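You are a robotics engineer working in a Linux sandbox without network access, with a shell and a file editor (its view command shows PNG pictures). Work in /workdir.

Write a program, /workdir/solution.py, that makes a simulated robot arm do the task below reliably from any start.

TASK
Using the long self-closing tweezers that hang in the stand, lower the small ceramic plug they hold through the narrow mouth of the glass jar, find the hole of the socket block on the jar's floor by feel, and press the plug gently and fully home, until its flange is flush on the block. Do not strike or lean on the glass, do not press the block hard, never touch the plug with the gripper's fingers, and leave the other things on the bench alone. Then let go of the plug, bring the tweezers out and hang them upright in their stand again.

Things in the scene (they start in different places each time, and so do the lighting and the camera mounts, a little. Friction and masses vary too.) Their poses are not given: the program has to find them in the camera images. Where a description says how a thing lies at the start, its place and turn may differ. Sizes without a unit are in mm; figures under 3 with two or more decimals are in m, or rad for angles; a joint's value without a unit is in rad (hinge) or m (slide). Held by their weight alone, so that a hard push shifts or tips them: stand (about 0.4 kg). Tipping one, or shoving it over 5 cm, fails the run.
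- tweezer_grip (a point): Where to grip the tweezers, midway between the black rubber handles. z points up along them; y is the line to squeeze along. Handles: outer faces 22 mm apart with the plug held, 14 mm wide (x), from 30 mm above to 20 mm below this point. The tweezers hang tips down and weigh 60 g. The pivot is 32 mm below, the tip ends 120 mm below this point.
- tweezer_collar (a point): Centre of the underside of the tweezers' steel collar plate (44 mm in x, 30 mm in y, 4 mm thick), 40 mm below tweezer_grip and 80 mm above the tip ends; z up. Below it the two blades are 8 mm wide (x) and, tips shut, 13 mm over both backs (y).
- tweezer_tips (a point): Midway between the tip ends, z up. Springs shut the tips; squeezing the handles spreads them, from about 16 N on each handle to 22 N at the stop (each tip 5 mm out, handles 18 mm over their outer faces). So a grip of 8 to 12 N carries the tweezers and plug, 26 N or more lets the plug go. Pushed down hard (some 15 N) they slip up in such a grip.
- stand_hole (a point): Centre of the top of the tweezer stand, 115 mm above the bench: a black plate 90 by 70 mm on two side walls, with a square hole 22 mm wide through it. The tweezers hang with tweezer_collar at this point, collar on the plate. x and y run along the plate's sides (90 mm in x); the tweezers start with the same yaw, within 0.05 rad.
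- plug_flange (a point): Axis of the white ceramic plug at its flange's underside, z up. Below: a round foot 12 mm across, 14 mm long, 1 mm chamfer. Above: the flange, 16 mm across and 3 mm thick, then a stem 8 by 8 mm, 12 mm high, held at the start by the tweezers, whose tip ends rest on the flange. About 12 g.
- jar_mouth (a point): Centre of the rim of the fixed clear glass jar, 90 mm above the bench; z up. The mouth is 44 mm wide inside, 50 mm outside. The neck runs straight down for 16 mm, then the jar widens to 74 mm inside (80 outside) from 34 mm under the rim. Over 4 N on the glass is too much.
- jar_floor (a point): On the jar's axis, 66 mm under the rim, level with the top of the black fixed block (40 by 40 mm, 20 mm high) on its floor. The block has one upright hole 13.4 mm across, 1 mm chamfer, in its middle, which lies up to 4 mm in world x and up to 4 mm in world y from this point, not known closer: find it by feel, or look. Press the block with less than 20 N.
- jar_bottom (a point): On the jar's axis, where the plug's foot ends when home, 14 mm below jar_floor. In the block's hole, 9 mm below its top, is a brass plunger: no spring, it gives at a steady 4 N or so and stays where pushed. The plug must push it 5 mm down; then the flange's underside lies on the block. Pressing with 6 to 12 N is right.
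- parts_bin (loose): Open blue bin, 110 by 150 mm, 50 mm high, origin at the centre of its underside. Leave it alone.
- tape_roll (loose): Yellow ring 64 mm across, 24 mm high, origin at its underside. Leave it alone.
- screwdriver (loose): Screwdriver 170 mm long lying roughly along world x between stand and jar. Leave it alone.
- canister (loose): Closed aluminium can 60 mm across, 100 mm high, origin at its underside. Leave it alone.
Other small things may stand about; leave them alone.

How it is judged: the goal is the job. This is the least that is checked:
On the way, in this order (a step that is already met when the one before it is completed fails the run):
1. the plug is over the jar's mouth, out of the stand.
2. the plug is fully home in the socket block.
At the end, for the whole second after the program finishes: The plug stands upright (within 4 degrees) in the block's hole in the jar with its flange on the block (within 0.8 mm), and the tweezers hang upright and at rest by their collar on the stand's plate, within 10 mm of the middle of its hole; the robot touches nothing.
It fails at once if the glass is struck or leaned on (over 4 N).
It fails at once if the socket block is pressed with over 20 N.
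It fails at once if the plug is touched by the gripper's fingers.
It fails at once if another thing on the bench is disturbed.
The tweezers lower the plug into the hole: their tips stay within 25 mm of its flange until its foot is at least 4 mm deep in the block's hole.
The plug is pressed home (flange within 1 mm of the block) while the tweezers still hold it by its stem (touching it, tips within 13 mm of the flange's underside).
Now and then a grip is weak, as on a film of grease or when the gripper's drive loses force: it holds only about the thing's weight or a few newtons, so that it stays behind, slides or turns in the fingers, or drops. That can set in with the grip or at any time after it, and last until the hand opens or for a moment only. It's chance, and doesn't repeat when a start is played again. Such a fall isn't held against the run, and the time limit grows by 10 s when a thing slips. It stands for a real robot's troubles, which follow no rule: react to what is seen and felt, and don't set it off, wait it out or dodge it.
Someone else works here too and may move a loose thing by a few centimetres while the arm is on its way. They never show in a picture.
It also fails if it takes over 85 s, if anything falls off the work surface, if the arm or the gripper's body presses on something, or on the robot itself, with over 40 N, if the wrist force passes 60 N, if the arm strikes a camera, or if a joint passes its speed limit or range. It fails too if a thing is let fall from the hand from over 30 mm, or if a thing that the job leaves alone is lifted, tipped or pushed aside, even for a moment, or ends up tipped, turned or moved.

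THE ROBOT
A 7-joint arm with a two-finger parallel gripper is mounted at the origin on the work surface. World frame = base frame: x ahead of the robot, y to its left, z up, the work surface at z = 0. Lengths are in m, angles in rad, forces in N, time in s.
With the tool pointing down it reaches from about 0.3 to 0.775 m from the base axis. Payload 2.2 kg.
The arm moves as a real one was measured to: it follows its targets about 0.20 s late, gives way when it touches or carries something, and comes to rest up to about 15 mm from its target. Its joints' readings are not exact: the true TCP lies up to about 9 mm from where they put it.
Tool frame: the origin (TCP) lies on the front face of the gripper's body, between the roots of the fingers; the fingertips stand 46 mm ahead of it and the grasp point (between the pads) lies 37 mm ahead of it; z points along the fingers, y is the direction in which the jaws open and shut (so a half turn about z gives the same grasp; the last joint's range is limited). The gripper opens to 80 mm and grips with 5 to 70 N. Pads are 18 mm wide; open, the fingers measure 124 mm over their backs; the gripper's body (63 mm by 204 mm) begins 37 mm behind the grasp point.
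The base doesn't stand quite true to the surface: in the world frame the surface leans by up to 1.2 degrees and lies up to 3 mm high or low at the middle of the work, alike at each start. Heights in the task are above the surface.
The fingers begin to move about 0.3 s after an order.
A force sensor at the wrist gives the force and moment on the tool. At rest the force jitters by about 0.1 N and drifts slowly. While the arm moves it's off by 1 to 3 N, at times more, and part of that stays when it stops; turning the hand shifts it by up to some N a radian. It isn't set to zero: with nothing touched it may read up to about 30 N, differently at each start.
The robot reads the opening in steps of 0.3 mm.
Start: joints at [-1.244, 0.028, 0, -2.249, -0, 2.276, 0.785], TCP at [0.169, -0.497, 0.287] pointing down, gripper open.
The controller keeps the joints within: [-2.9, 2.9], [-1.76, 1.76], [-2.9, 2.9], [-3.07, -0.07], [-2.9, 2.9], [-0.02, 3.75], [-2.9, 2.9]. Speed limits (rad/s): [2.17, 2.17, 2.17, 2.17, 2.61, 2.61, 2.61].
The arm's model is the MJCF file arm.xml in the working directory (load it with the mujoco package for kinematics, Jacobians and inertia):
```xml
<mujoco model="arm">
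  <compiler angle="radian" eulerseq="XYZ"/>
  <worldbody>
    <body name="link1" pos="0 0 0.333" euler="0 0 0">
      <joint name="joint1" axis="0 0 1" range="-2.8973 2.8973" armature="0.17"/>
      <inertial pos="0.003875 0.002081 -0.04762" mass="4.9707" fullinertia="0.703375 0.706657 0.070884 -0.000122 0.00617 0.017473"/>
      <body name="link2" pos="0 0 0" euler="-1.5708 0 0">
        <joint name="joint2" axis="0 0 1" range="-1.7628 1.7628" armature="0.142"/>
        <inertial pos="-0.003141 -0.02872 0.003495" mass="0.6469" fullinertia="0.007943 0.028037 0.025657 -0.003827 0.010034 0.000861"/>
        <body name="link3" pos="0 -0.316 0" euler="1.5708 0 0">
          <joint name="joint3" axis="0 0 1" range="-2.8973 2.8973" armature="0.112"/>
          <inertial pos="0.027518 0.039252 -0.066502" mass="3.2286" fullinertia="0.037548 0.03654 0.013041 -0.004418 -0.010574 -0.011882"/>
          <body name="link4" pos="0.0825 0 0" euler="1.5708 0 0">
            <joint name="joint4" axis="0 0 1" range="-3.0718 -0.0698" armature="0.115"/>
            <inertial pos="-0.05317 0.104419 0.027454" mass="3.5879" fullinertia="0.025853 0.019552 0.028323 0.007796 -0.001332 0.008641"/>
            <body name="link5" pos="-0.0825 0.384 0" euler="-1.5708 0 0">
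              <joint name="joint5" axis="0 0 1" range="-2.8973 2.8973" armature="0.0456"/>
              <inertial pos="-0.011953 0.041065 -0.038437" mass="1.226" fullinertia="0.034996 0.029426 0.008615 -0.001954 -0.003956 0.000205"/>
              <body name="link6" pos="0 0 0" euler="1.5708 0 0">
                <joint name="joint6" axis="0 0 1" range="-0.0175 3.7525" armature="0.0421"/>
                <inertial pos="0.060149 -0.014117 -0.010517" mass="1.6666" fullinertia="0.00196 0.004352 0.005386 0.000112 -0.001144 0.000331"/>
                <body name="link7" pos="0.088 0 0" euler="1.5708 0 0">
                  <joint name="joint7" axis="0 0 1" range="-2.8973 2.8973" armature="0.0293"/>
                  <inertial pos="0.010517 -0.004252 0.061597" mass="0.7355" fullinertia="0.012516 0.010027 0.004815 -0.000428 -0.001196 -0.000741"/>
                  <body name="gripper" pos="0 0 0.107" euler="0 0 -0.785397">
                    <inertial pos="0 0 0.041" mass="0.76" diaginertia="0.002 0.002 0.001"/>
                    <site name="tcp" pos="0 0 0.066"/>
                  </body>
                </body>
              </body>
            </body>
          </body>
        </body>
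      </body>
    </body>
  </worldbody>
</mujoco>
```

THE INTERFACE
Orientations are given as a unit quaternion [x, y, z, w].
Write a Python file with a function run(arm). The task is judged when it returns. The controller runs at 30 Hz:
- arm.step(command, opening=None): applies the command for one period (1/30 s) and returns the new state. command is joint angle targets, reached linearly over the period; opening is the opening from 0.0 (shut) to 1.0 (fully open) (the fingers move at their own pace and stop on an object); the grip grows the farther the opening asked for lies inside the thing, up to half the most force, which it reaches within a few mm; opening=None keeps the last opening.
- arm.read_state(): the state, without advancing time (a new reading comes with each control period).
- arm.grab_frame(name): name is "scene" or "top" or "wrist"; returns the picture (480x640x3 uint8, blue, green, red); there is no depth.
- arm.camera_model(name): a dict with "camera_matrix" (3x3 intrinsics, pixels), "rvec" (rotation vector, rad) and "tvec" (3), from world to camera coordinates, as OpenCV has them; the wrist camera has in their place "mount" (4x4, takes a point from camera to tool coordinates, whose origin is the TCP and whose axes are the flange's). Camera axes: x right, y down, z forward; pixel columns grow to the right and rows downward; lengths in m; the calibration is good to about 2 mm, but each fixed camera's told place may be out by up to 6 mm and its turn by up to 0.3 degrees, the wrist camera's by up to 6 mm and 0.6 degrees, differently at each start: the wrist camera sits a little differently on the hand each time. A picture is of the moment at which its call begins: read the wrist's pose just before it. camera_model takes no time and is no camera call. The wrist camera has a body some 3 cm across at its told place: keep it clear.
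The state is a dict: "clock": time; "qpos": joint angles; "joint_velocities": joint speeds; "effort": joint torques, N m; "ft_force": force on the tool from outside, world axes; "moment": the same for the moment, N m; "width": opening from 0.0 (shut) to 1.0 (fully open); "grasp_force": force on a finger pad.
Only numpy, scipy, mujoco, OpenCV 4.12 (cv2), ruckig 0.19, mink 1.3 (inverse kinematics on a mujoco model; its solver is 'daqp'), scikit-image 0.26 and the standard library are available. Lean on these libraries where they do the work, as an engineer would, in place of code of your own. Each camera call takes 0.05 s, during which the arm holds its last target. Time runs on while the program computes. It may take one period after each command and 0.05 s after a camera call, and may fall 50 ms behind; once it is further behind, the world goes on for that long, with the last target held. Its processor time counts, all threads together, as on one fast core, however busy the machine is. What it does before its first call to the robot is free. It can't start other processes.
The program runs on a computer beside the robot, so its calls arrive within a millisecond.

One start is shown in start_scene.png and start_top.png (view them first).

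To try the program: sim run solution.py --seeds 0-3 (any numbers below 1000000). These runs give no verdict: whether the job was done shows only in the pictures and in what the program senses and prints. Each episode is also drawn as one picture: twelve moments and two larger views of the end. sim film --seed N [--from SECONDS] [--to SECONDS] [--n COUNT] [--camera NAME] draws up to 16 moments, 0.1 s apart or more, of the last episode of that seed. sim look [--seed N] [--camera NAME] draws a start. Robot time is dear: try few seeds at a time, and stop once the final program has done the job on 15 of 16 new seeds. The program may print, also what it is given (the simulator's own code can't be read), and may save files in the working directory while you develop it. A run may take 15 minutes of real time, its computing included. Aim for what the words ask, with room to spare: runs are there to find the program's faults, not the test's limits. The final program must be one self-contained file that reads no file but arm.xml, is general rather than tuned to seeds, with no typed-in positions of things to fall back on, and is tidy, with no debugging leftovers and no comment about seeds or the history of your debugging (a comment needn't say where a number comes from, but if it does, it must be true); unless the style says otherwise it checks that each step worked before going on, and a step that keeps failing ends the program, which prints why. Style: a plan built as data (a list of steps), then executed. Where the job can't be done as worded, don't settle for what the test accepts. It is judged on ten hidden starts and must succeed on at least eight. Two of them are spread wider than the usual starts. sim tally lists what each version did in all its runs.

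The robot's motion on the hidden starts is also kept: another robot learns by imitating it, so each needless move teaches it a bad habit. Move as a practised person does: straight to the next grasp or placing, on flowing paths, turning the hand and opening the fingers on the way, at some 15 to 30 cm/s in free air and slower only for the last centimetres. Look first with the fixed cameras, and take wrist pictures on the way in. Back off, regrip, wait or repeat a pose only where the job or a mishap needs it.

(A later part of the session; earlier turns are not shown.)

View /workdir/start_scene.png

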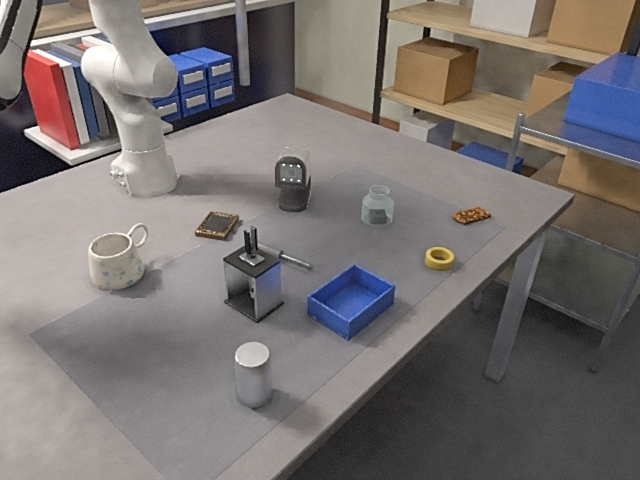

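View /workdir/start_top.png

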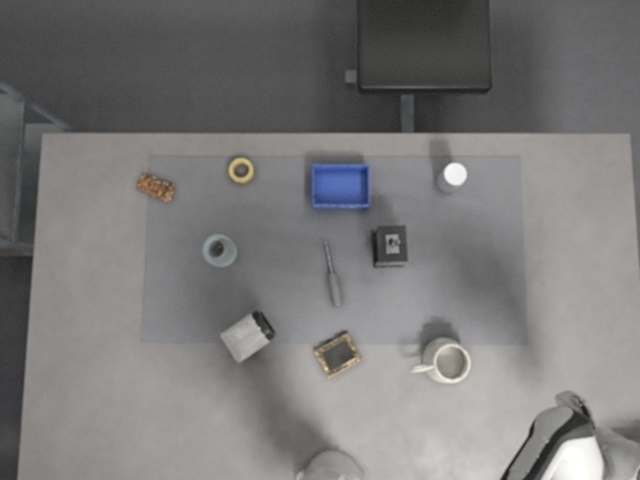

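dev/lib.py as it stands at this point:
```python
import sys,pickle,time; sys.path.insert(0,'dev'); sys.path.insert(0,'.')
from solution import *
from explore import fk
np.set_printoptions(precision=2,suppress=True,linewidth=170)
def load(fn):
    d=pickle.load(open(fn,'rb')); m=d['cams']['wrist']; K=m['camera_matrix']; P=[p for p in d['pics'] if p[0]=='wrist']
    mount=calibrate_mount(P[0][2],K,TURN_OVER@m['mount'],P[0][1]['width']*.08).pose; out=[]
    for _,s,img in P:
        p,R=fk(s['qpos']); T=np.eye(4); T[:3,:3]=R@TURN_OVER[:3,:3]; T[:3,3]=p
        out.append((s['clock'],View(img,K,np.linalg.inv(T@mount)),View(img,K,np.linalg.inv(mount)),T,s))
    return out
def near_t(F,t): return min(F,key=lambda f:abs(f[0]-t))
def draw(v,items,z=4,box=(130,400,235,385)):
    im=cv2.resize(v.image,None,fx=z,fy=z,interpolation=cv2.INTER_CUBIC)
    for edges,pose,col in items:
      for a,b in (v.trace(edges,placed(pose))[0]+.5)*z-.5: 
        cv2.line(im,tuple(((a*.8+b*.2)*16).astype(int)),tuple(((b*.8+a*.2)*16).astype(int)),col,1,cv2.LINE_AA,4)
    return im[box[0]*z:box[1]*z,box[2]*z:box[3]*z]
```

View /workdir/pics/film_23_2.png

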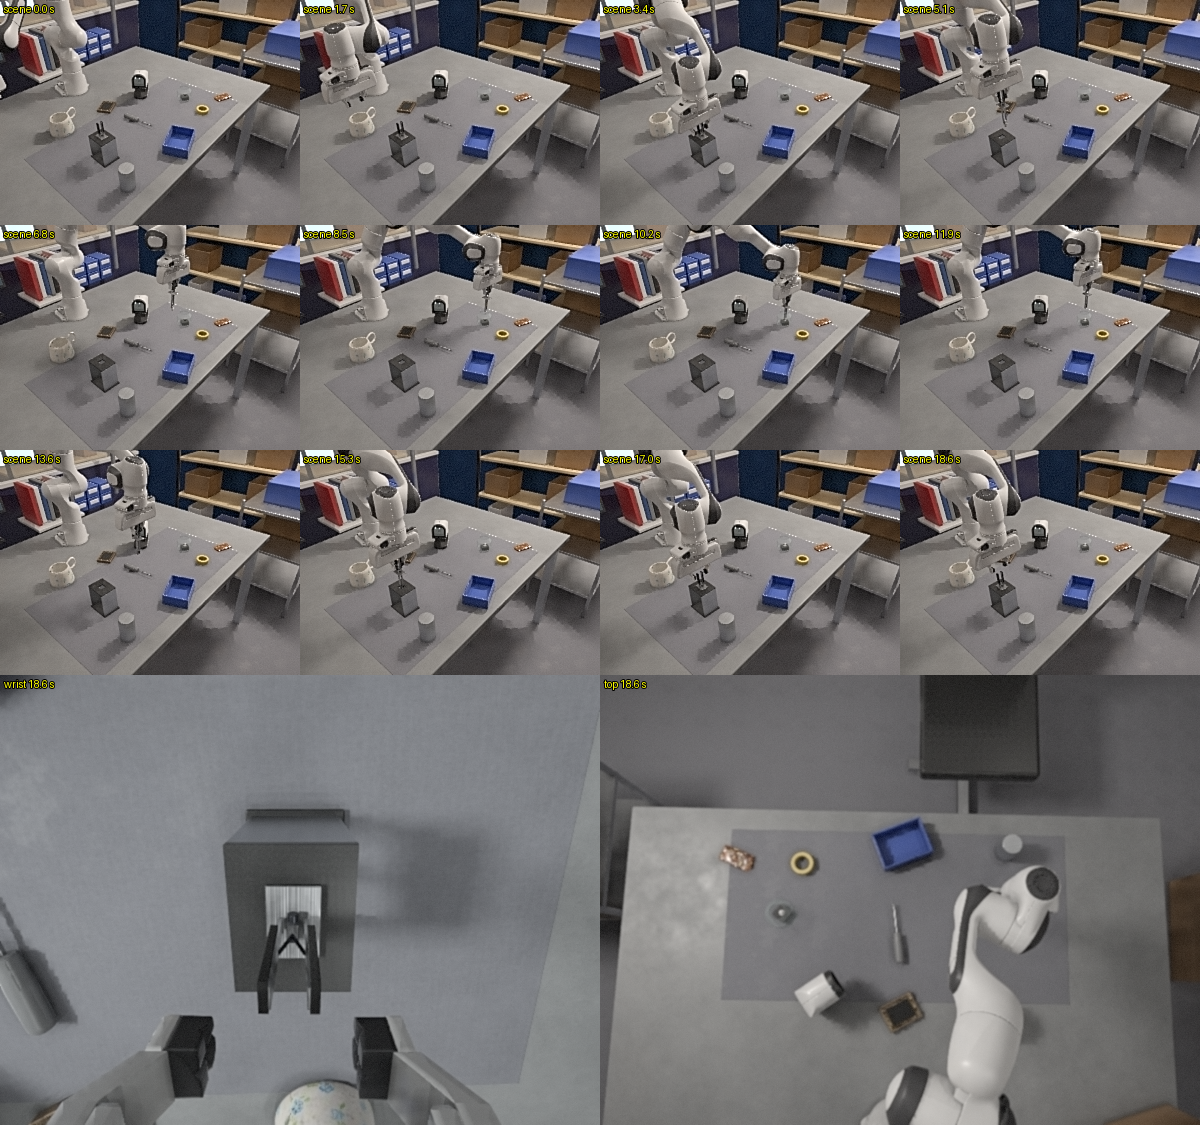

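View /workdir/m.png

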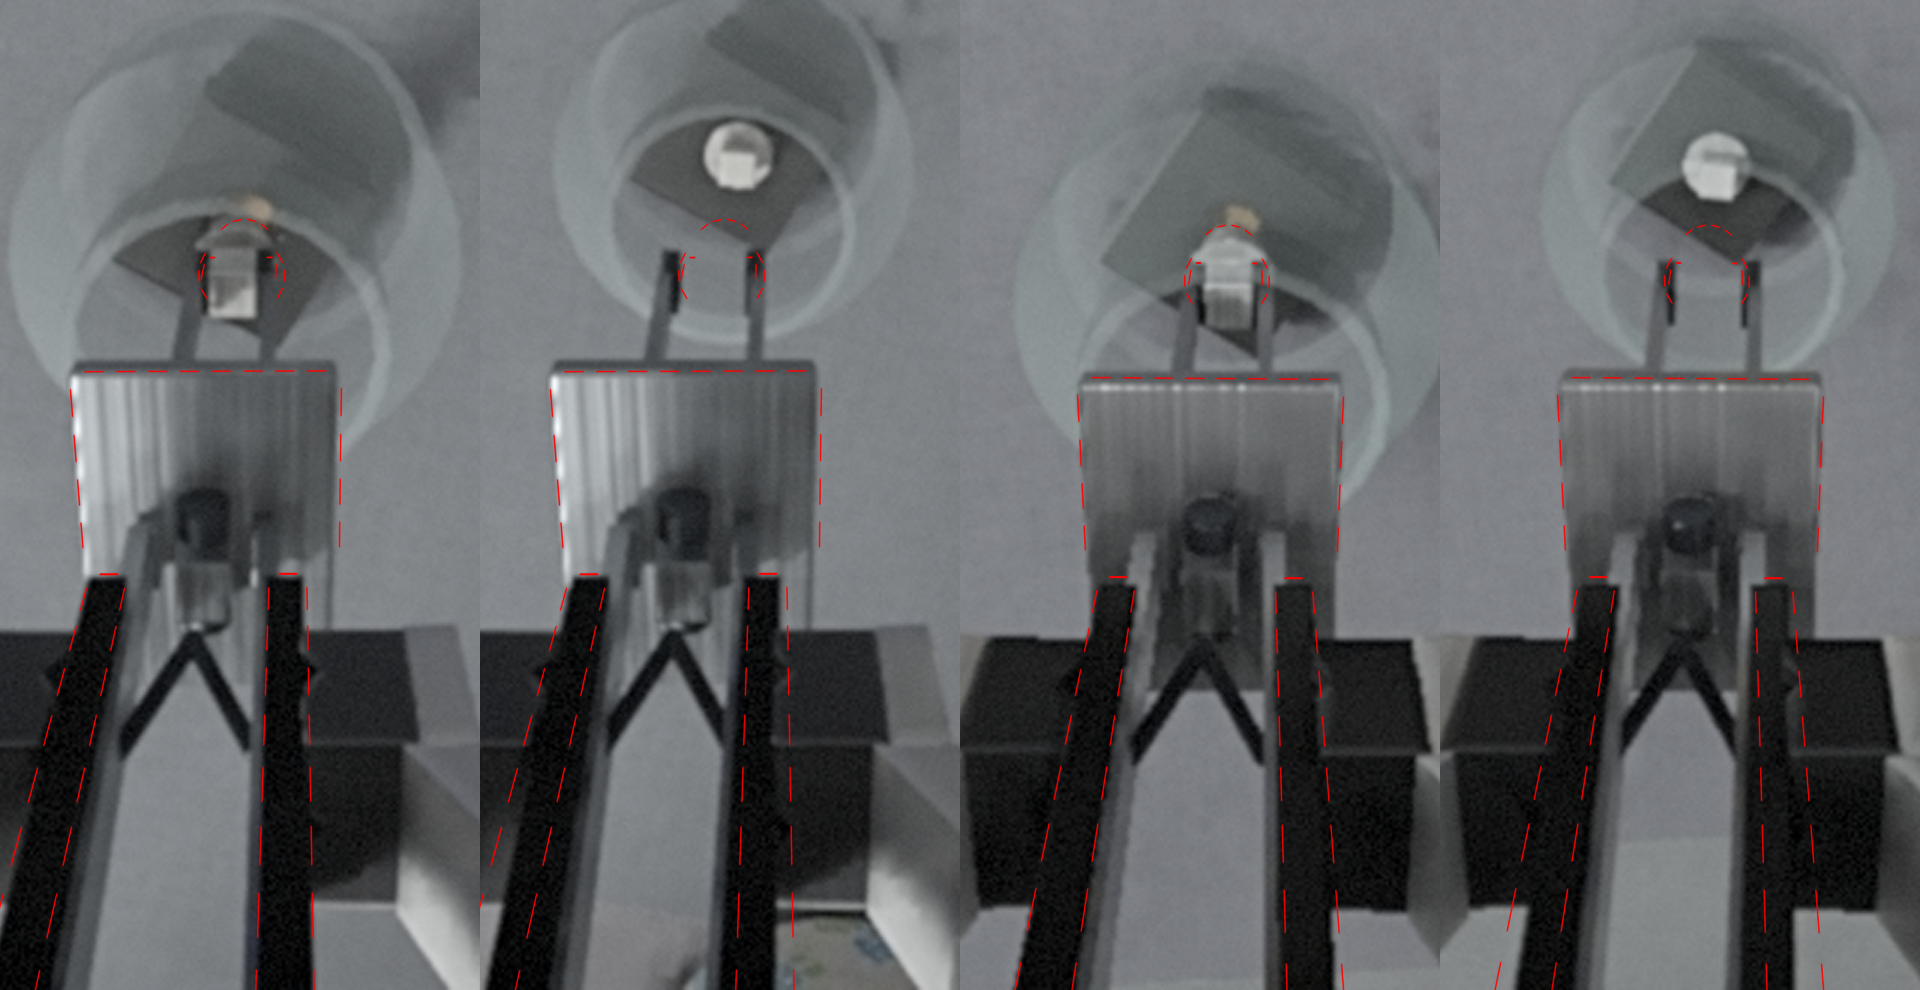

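```bash
cd /workdir; cat > dev/v6.py <<'E'
from lib import *
from scipy.optimize import least_squares
def tw(a,inhand):
    yo,yi,zb,zt,xc,yc,yo2,yi2,xh=a
    e=[mirrored(line((xc,0,-36),(xc,13,-36),3),line((0,yc,-36),(20,yc,-36),3),line((xh,yo,-19),(xh,yo+(yo2-yo)*.15,-12),2,(0,-1,0)),line((xh,yi,-19),(xh,yi+(yi2-yi)*.6,10),4,(0,1,0)),line((xh,7.6,zb),(xh,10.4,zb),1,(0,0,1)),line((xh,7.6,zb),(xh,10.4,zb),1,(0,0,1)))]
    if inhand: e.append(mirrored(line((4,4.5,-120),(4,6,-120),1,(0,0,1)),line((4,4,-119),(4,4,-109),2,(0,1,0)),line((-4,0,-108),(-4,3.5,-108),1,(-1,0,0))))
    else: e.append(mirrored(line((xh,yo+(yo2-yo)*.2,-10),(xh,yo2,28),5,(0,-1,0)),line((-6,yo2,zt),(6,yo2,zt),2,(0,-1,0)),line((-xh,8,zt),(-xh,10.6,zt),1,(1,0,0)),line((-xh,8,zt),(-xh,10.6,zt),1,(1,0,0))))
    return np.concatenate(e)
a0=[11,7.2,-20,30,22,15,11,7.2,7]
for fn,st,ts,th in (('data/r_1.pkl',[601.5,233.6,118.9,237],(3.9,4.1,4.3),(6.9,7.5,8.0)),('data/r_2.pkl',[595.4,-278.7,110.1,-49],(2.45,2.7,2.9),(5.5,6.5,7.5))):
    F=load(fn)
    for t in ts:
        f=near_t(F,t); s=f[1].fit(np.concatenate([PLATE,PLATE]),np.array(st)/1e3,[.01,.01,.01,.1]); 
        g=f[1].fit(tw(a0,0),np.r_[s.pose+(0,0,.04,0),0,0],[.003,.003,.003,.05,.05,.05],(4,3,2)); print(round(f[0],2),s.pose*1e3,g.pose*1e3,round(g.support,2))
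    for t in th:
        f=near_t(F,t); g=f[2].fit(tw(a0,1),[-.001,0,-.037,0,0,0],[.003,.003,.003,.02,.05,.05],(4,3,2)); print('hand',g.pose*1e3,round(g.support,2))
        g=f[2].fit(tw(a0,1),[-.001,0,-.037,0,0,0],[.003,.003,.0001,.02,.05,.05],(4,3,2)); print('   z fixed',g.pose*1e3,round(g.support,2))
    s0=np.array(st)/1e3
    P=[f for f in F if 3<f[0]<7 and f[4]['grasp_force']>5][:5]
    ims=[]
    for f in P:
        s=f[1].fit(np.concatenate([PLATE,PLATE_HOLE]),s0,[.01,.01,.01,.1]); w=pose_of(f[3]@placed(g.pose)); fl=apply(placed(w),(0,0,-.12))
        print('   lift',round(f[0],2),s.pose*1e3,'flange-hole',(fl-s.pose[:3])*1e3)
        ims.append(draw(f[1],[(np.concatenate([PLATE,PLATE_HOLE]),s.pose,(0,255,0)),(circle(8,-120,12),w,(0,0,255))],3,(140,340,240,365)))
    cv2.imwrite('m%s.png'%fn[7],np.hstack(ims))
cv2.imwrite('m.png',np.vstack([cv2.imread('m1.png'),cv2.imread('m2.png')]))
E
python dev/v6.py
```

View /workdir/m.png

```text
3.93 [603.72 234.25 119.34 238.39] [601.67 233.96 156.05 184.37 -40.59  17.87] 0.68
4.12 [604.16 234.34 119.19 237.08] [602.37 233.66 155.09 231.51 -49.15  13.22] 0.6
4.3 [604.02 234.22 119.01 237.01] [601.38 233.46 154.52 246.59 -55.3   10.28] 0.59
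hand [ -3.49   0.08 -38.93  -6.34 -24.9   11.34] 0.94
   z fixed [ -2.07  -0.03 -37.01   4.71 -19.37   8.48] 0.73
hand [ -3.5    0.09 -39.09  -5.99 -24.48   9.96] 0.92
   z fixed [ -2.03  -0.13 -37.01   5.79 -18.97   9.85] 0.66
hand [ -2.58  -0.05 -38.77   2.91 -18.12  11.19] 0.77
   z fixed [ -1.66  -0.2  -37.     5.28 -16.38  10.65] 0.77
   lift 5.28 [601.36 234.17 119.13 238.26] flange-hole [  1.17   0.15 -80.38]
   lift 5.6 [602.13 234.2  119.44 238.12] flange-hole [  0.72   0.25 -65.44]
   lift 5.92 [603.54 233.84 118.88 237.55] flange-hole [ -1.21   0.45 -12.76]
   lift 6.17 [603.89 233.47 118.61 239.97] flange-hole [-2.19  0.6  27.81]
   lift 6.42 [600.68 231.98 118.97 238.65] flange-hole [  0.82 -10.29  52.16]
2.48 [ 595.89 -279.18  110.32  -50.14] [ 594.96 -278.71  148.88  -50.03   -9.31   -6.69] 1.0
2.69 [ 595.44 -278.87  110.45  -48.6 ] [ 594.43 -278.37  149.08  -54.99  -14.54   -8.74] 0.97
2.91 [ 595.43 -278.57  110.05  -49.94] [ 594.35 -278.08  148.67  -51.98  -13.82   -9.01] 1.0
hand [ -1.98   0.16 -37.54   6.94 -12.84  -5.38] 0.88
   z fixed [ -1.63   0.15 -37.01   5.82 -11.2   -5.28] 0.88
hand [ -1.85   0.14 -37.5    7.33 -10.97  -5.66] 0.91
   z fixed [ -1.53   0.1  -37.01   7.31  -9.3   -5.41] 0.91
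hand [ -1.66   0.11 -37.3    5.43  -9.06  -5.37] 0.94
   z fixed [ -1.47   0.1  -37.     5.54  -8.29  -5.59] 0.94
   lift 3.89 [ 594.9  -277.27  110.72  -44.76] flange-hole [  0.25  -1.72 -80.68]
   lift 4.21 [ 596.76 -277.66  111.2   -47.63] flange-hole [ -1.21  -1.5  -66.2 ]
   lift 4.53 [ 595.81 -278.95  111.21  -48.55] flange-hole [ -0.57  -0.05 -13.9 ]
   lift 4.78 [ 595.43 -280.04  111.13  -47.96] flange-hole [-0.82  1.34 26.5 ]
   lift 5.03 [ 595.33 -280.    110.01  -50.41] flange-hole [-1.11 13.52 52.38]
```

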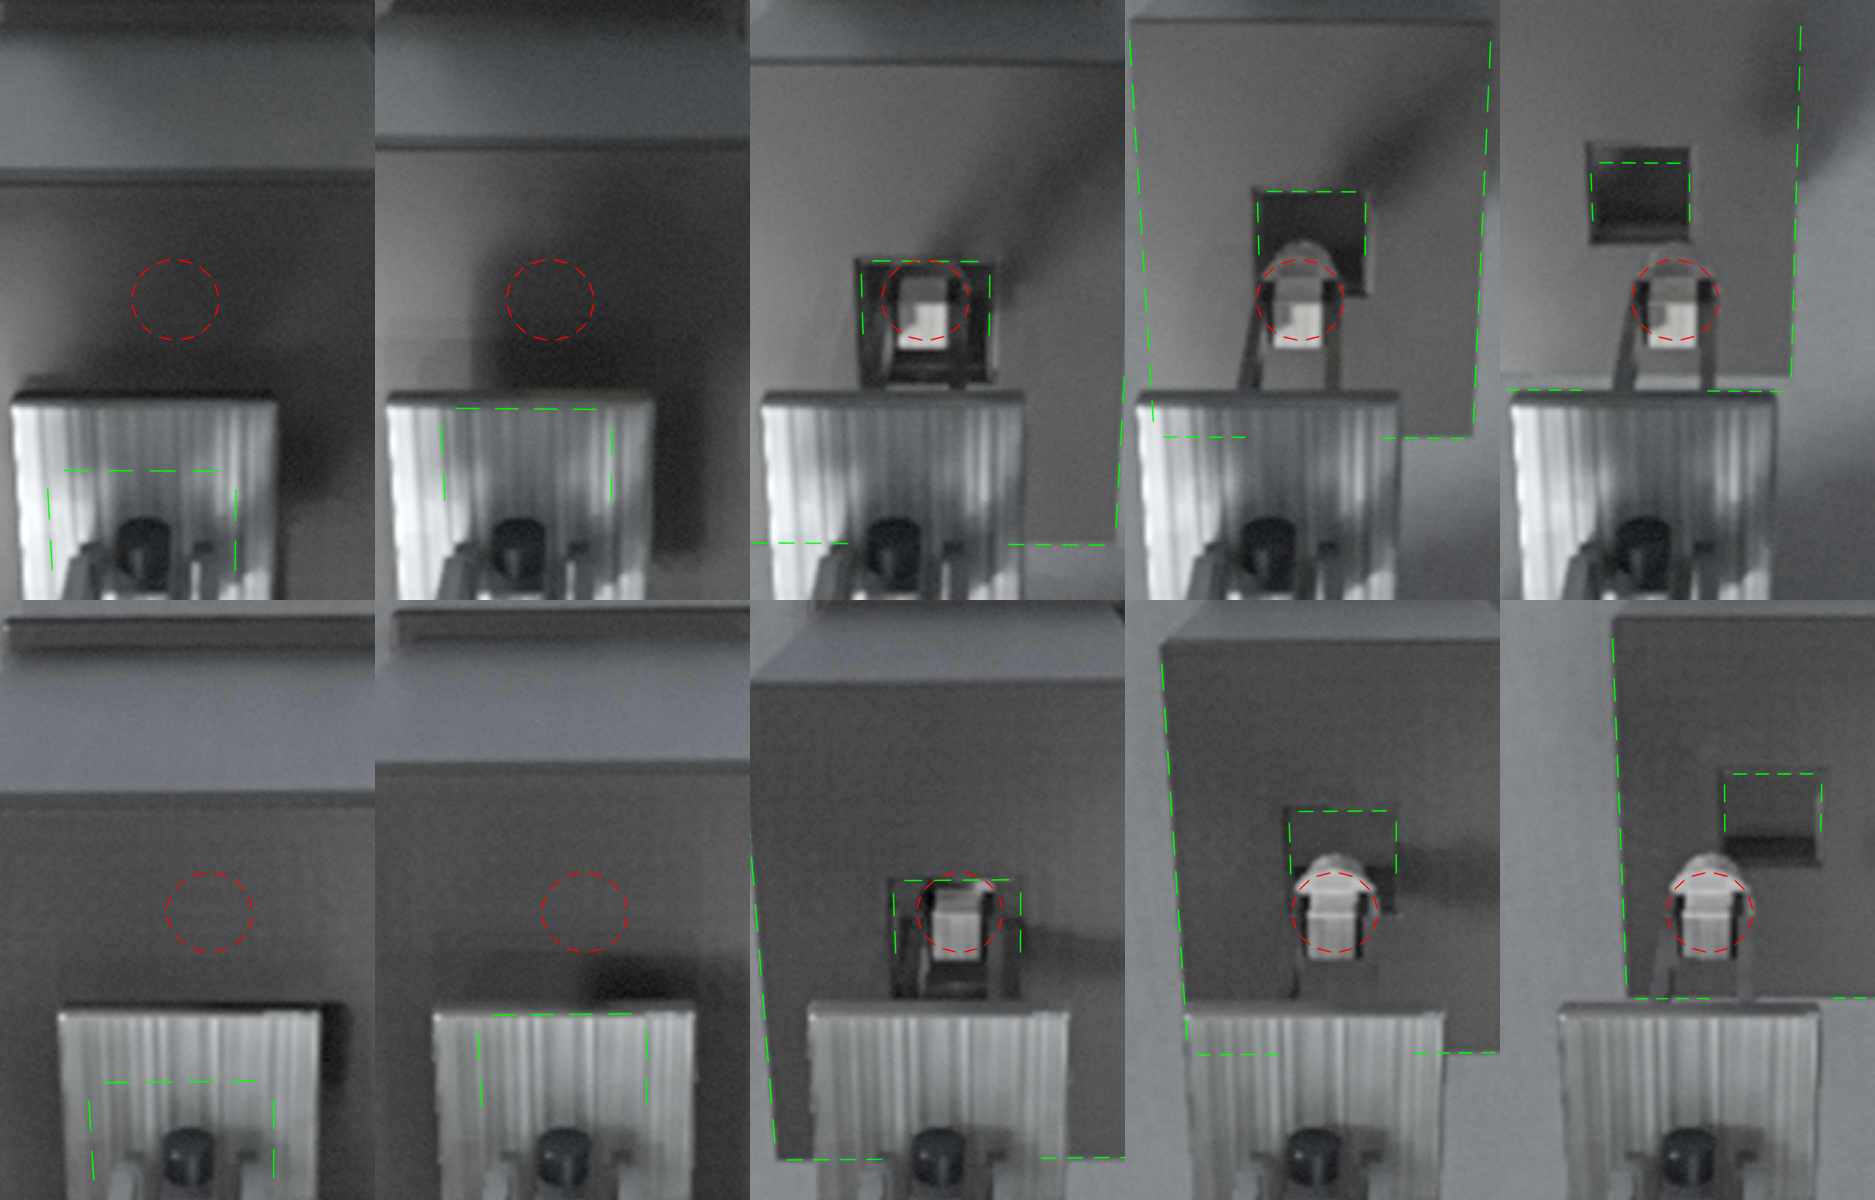

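```bash
cd /workdir; cat > dev/v7.py <<'E'
from lib import *
ims=[]
for fn,t,st in (('data/r_1.pkl',4.3,[604,234.2,119,237]),('data/r_2.pkl',2.9,[595.4,-278.6,110.05,-50])):
    f=near_t(load(fn),t); s=np.array(st)/1e3
    ims.append(draw(f[1],[(np.concatenate([PLATE,PLATE_FRONT]),s,(0,255,0)),(np.concatenate([COLLAR,HANDLES,HANDLE_TOPS]),s+(0,0,.04,0),(0,0,255))],4,(130,460,210,440)))
cv2.imwrite('m.png',np.hstack(ims))
E
python dev/v7.py
```

View /workdir/m.png

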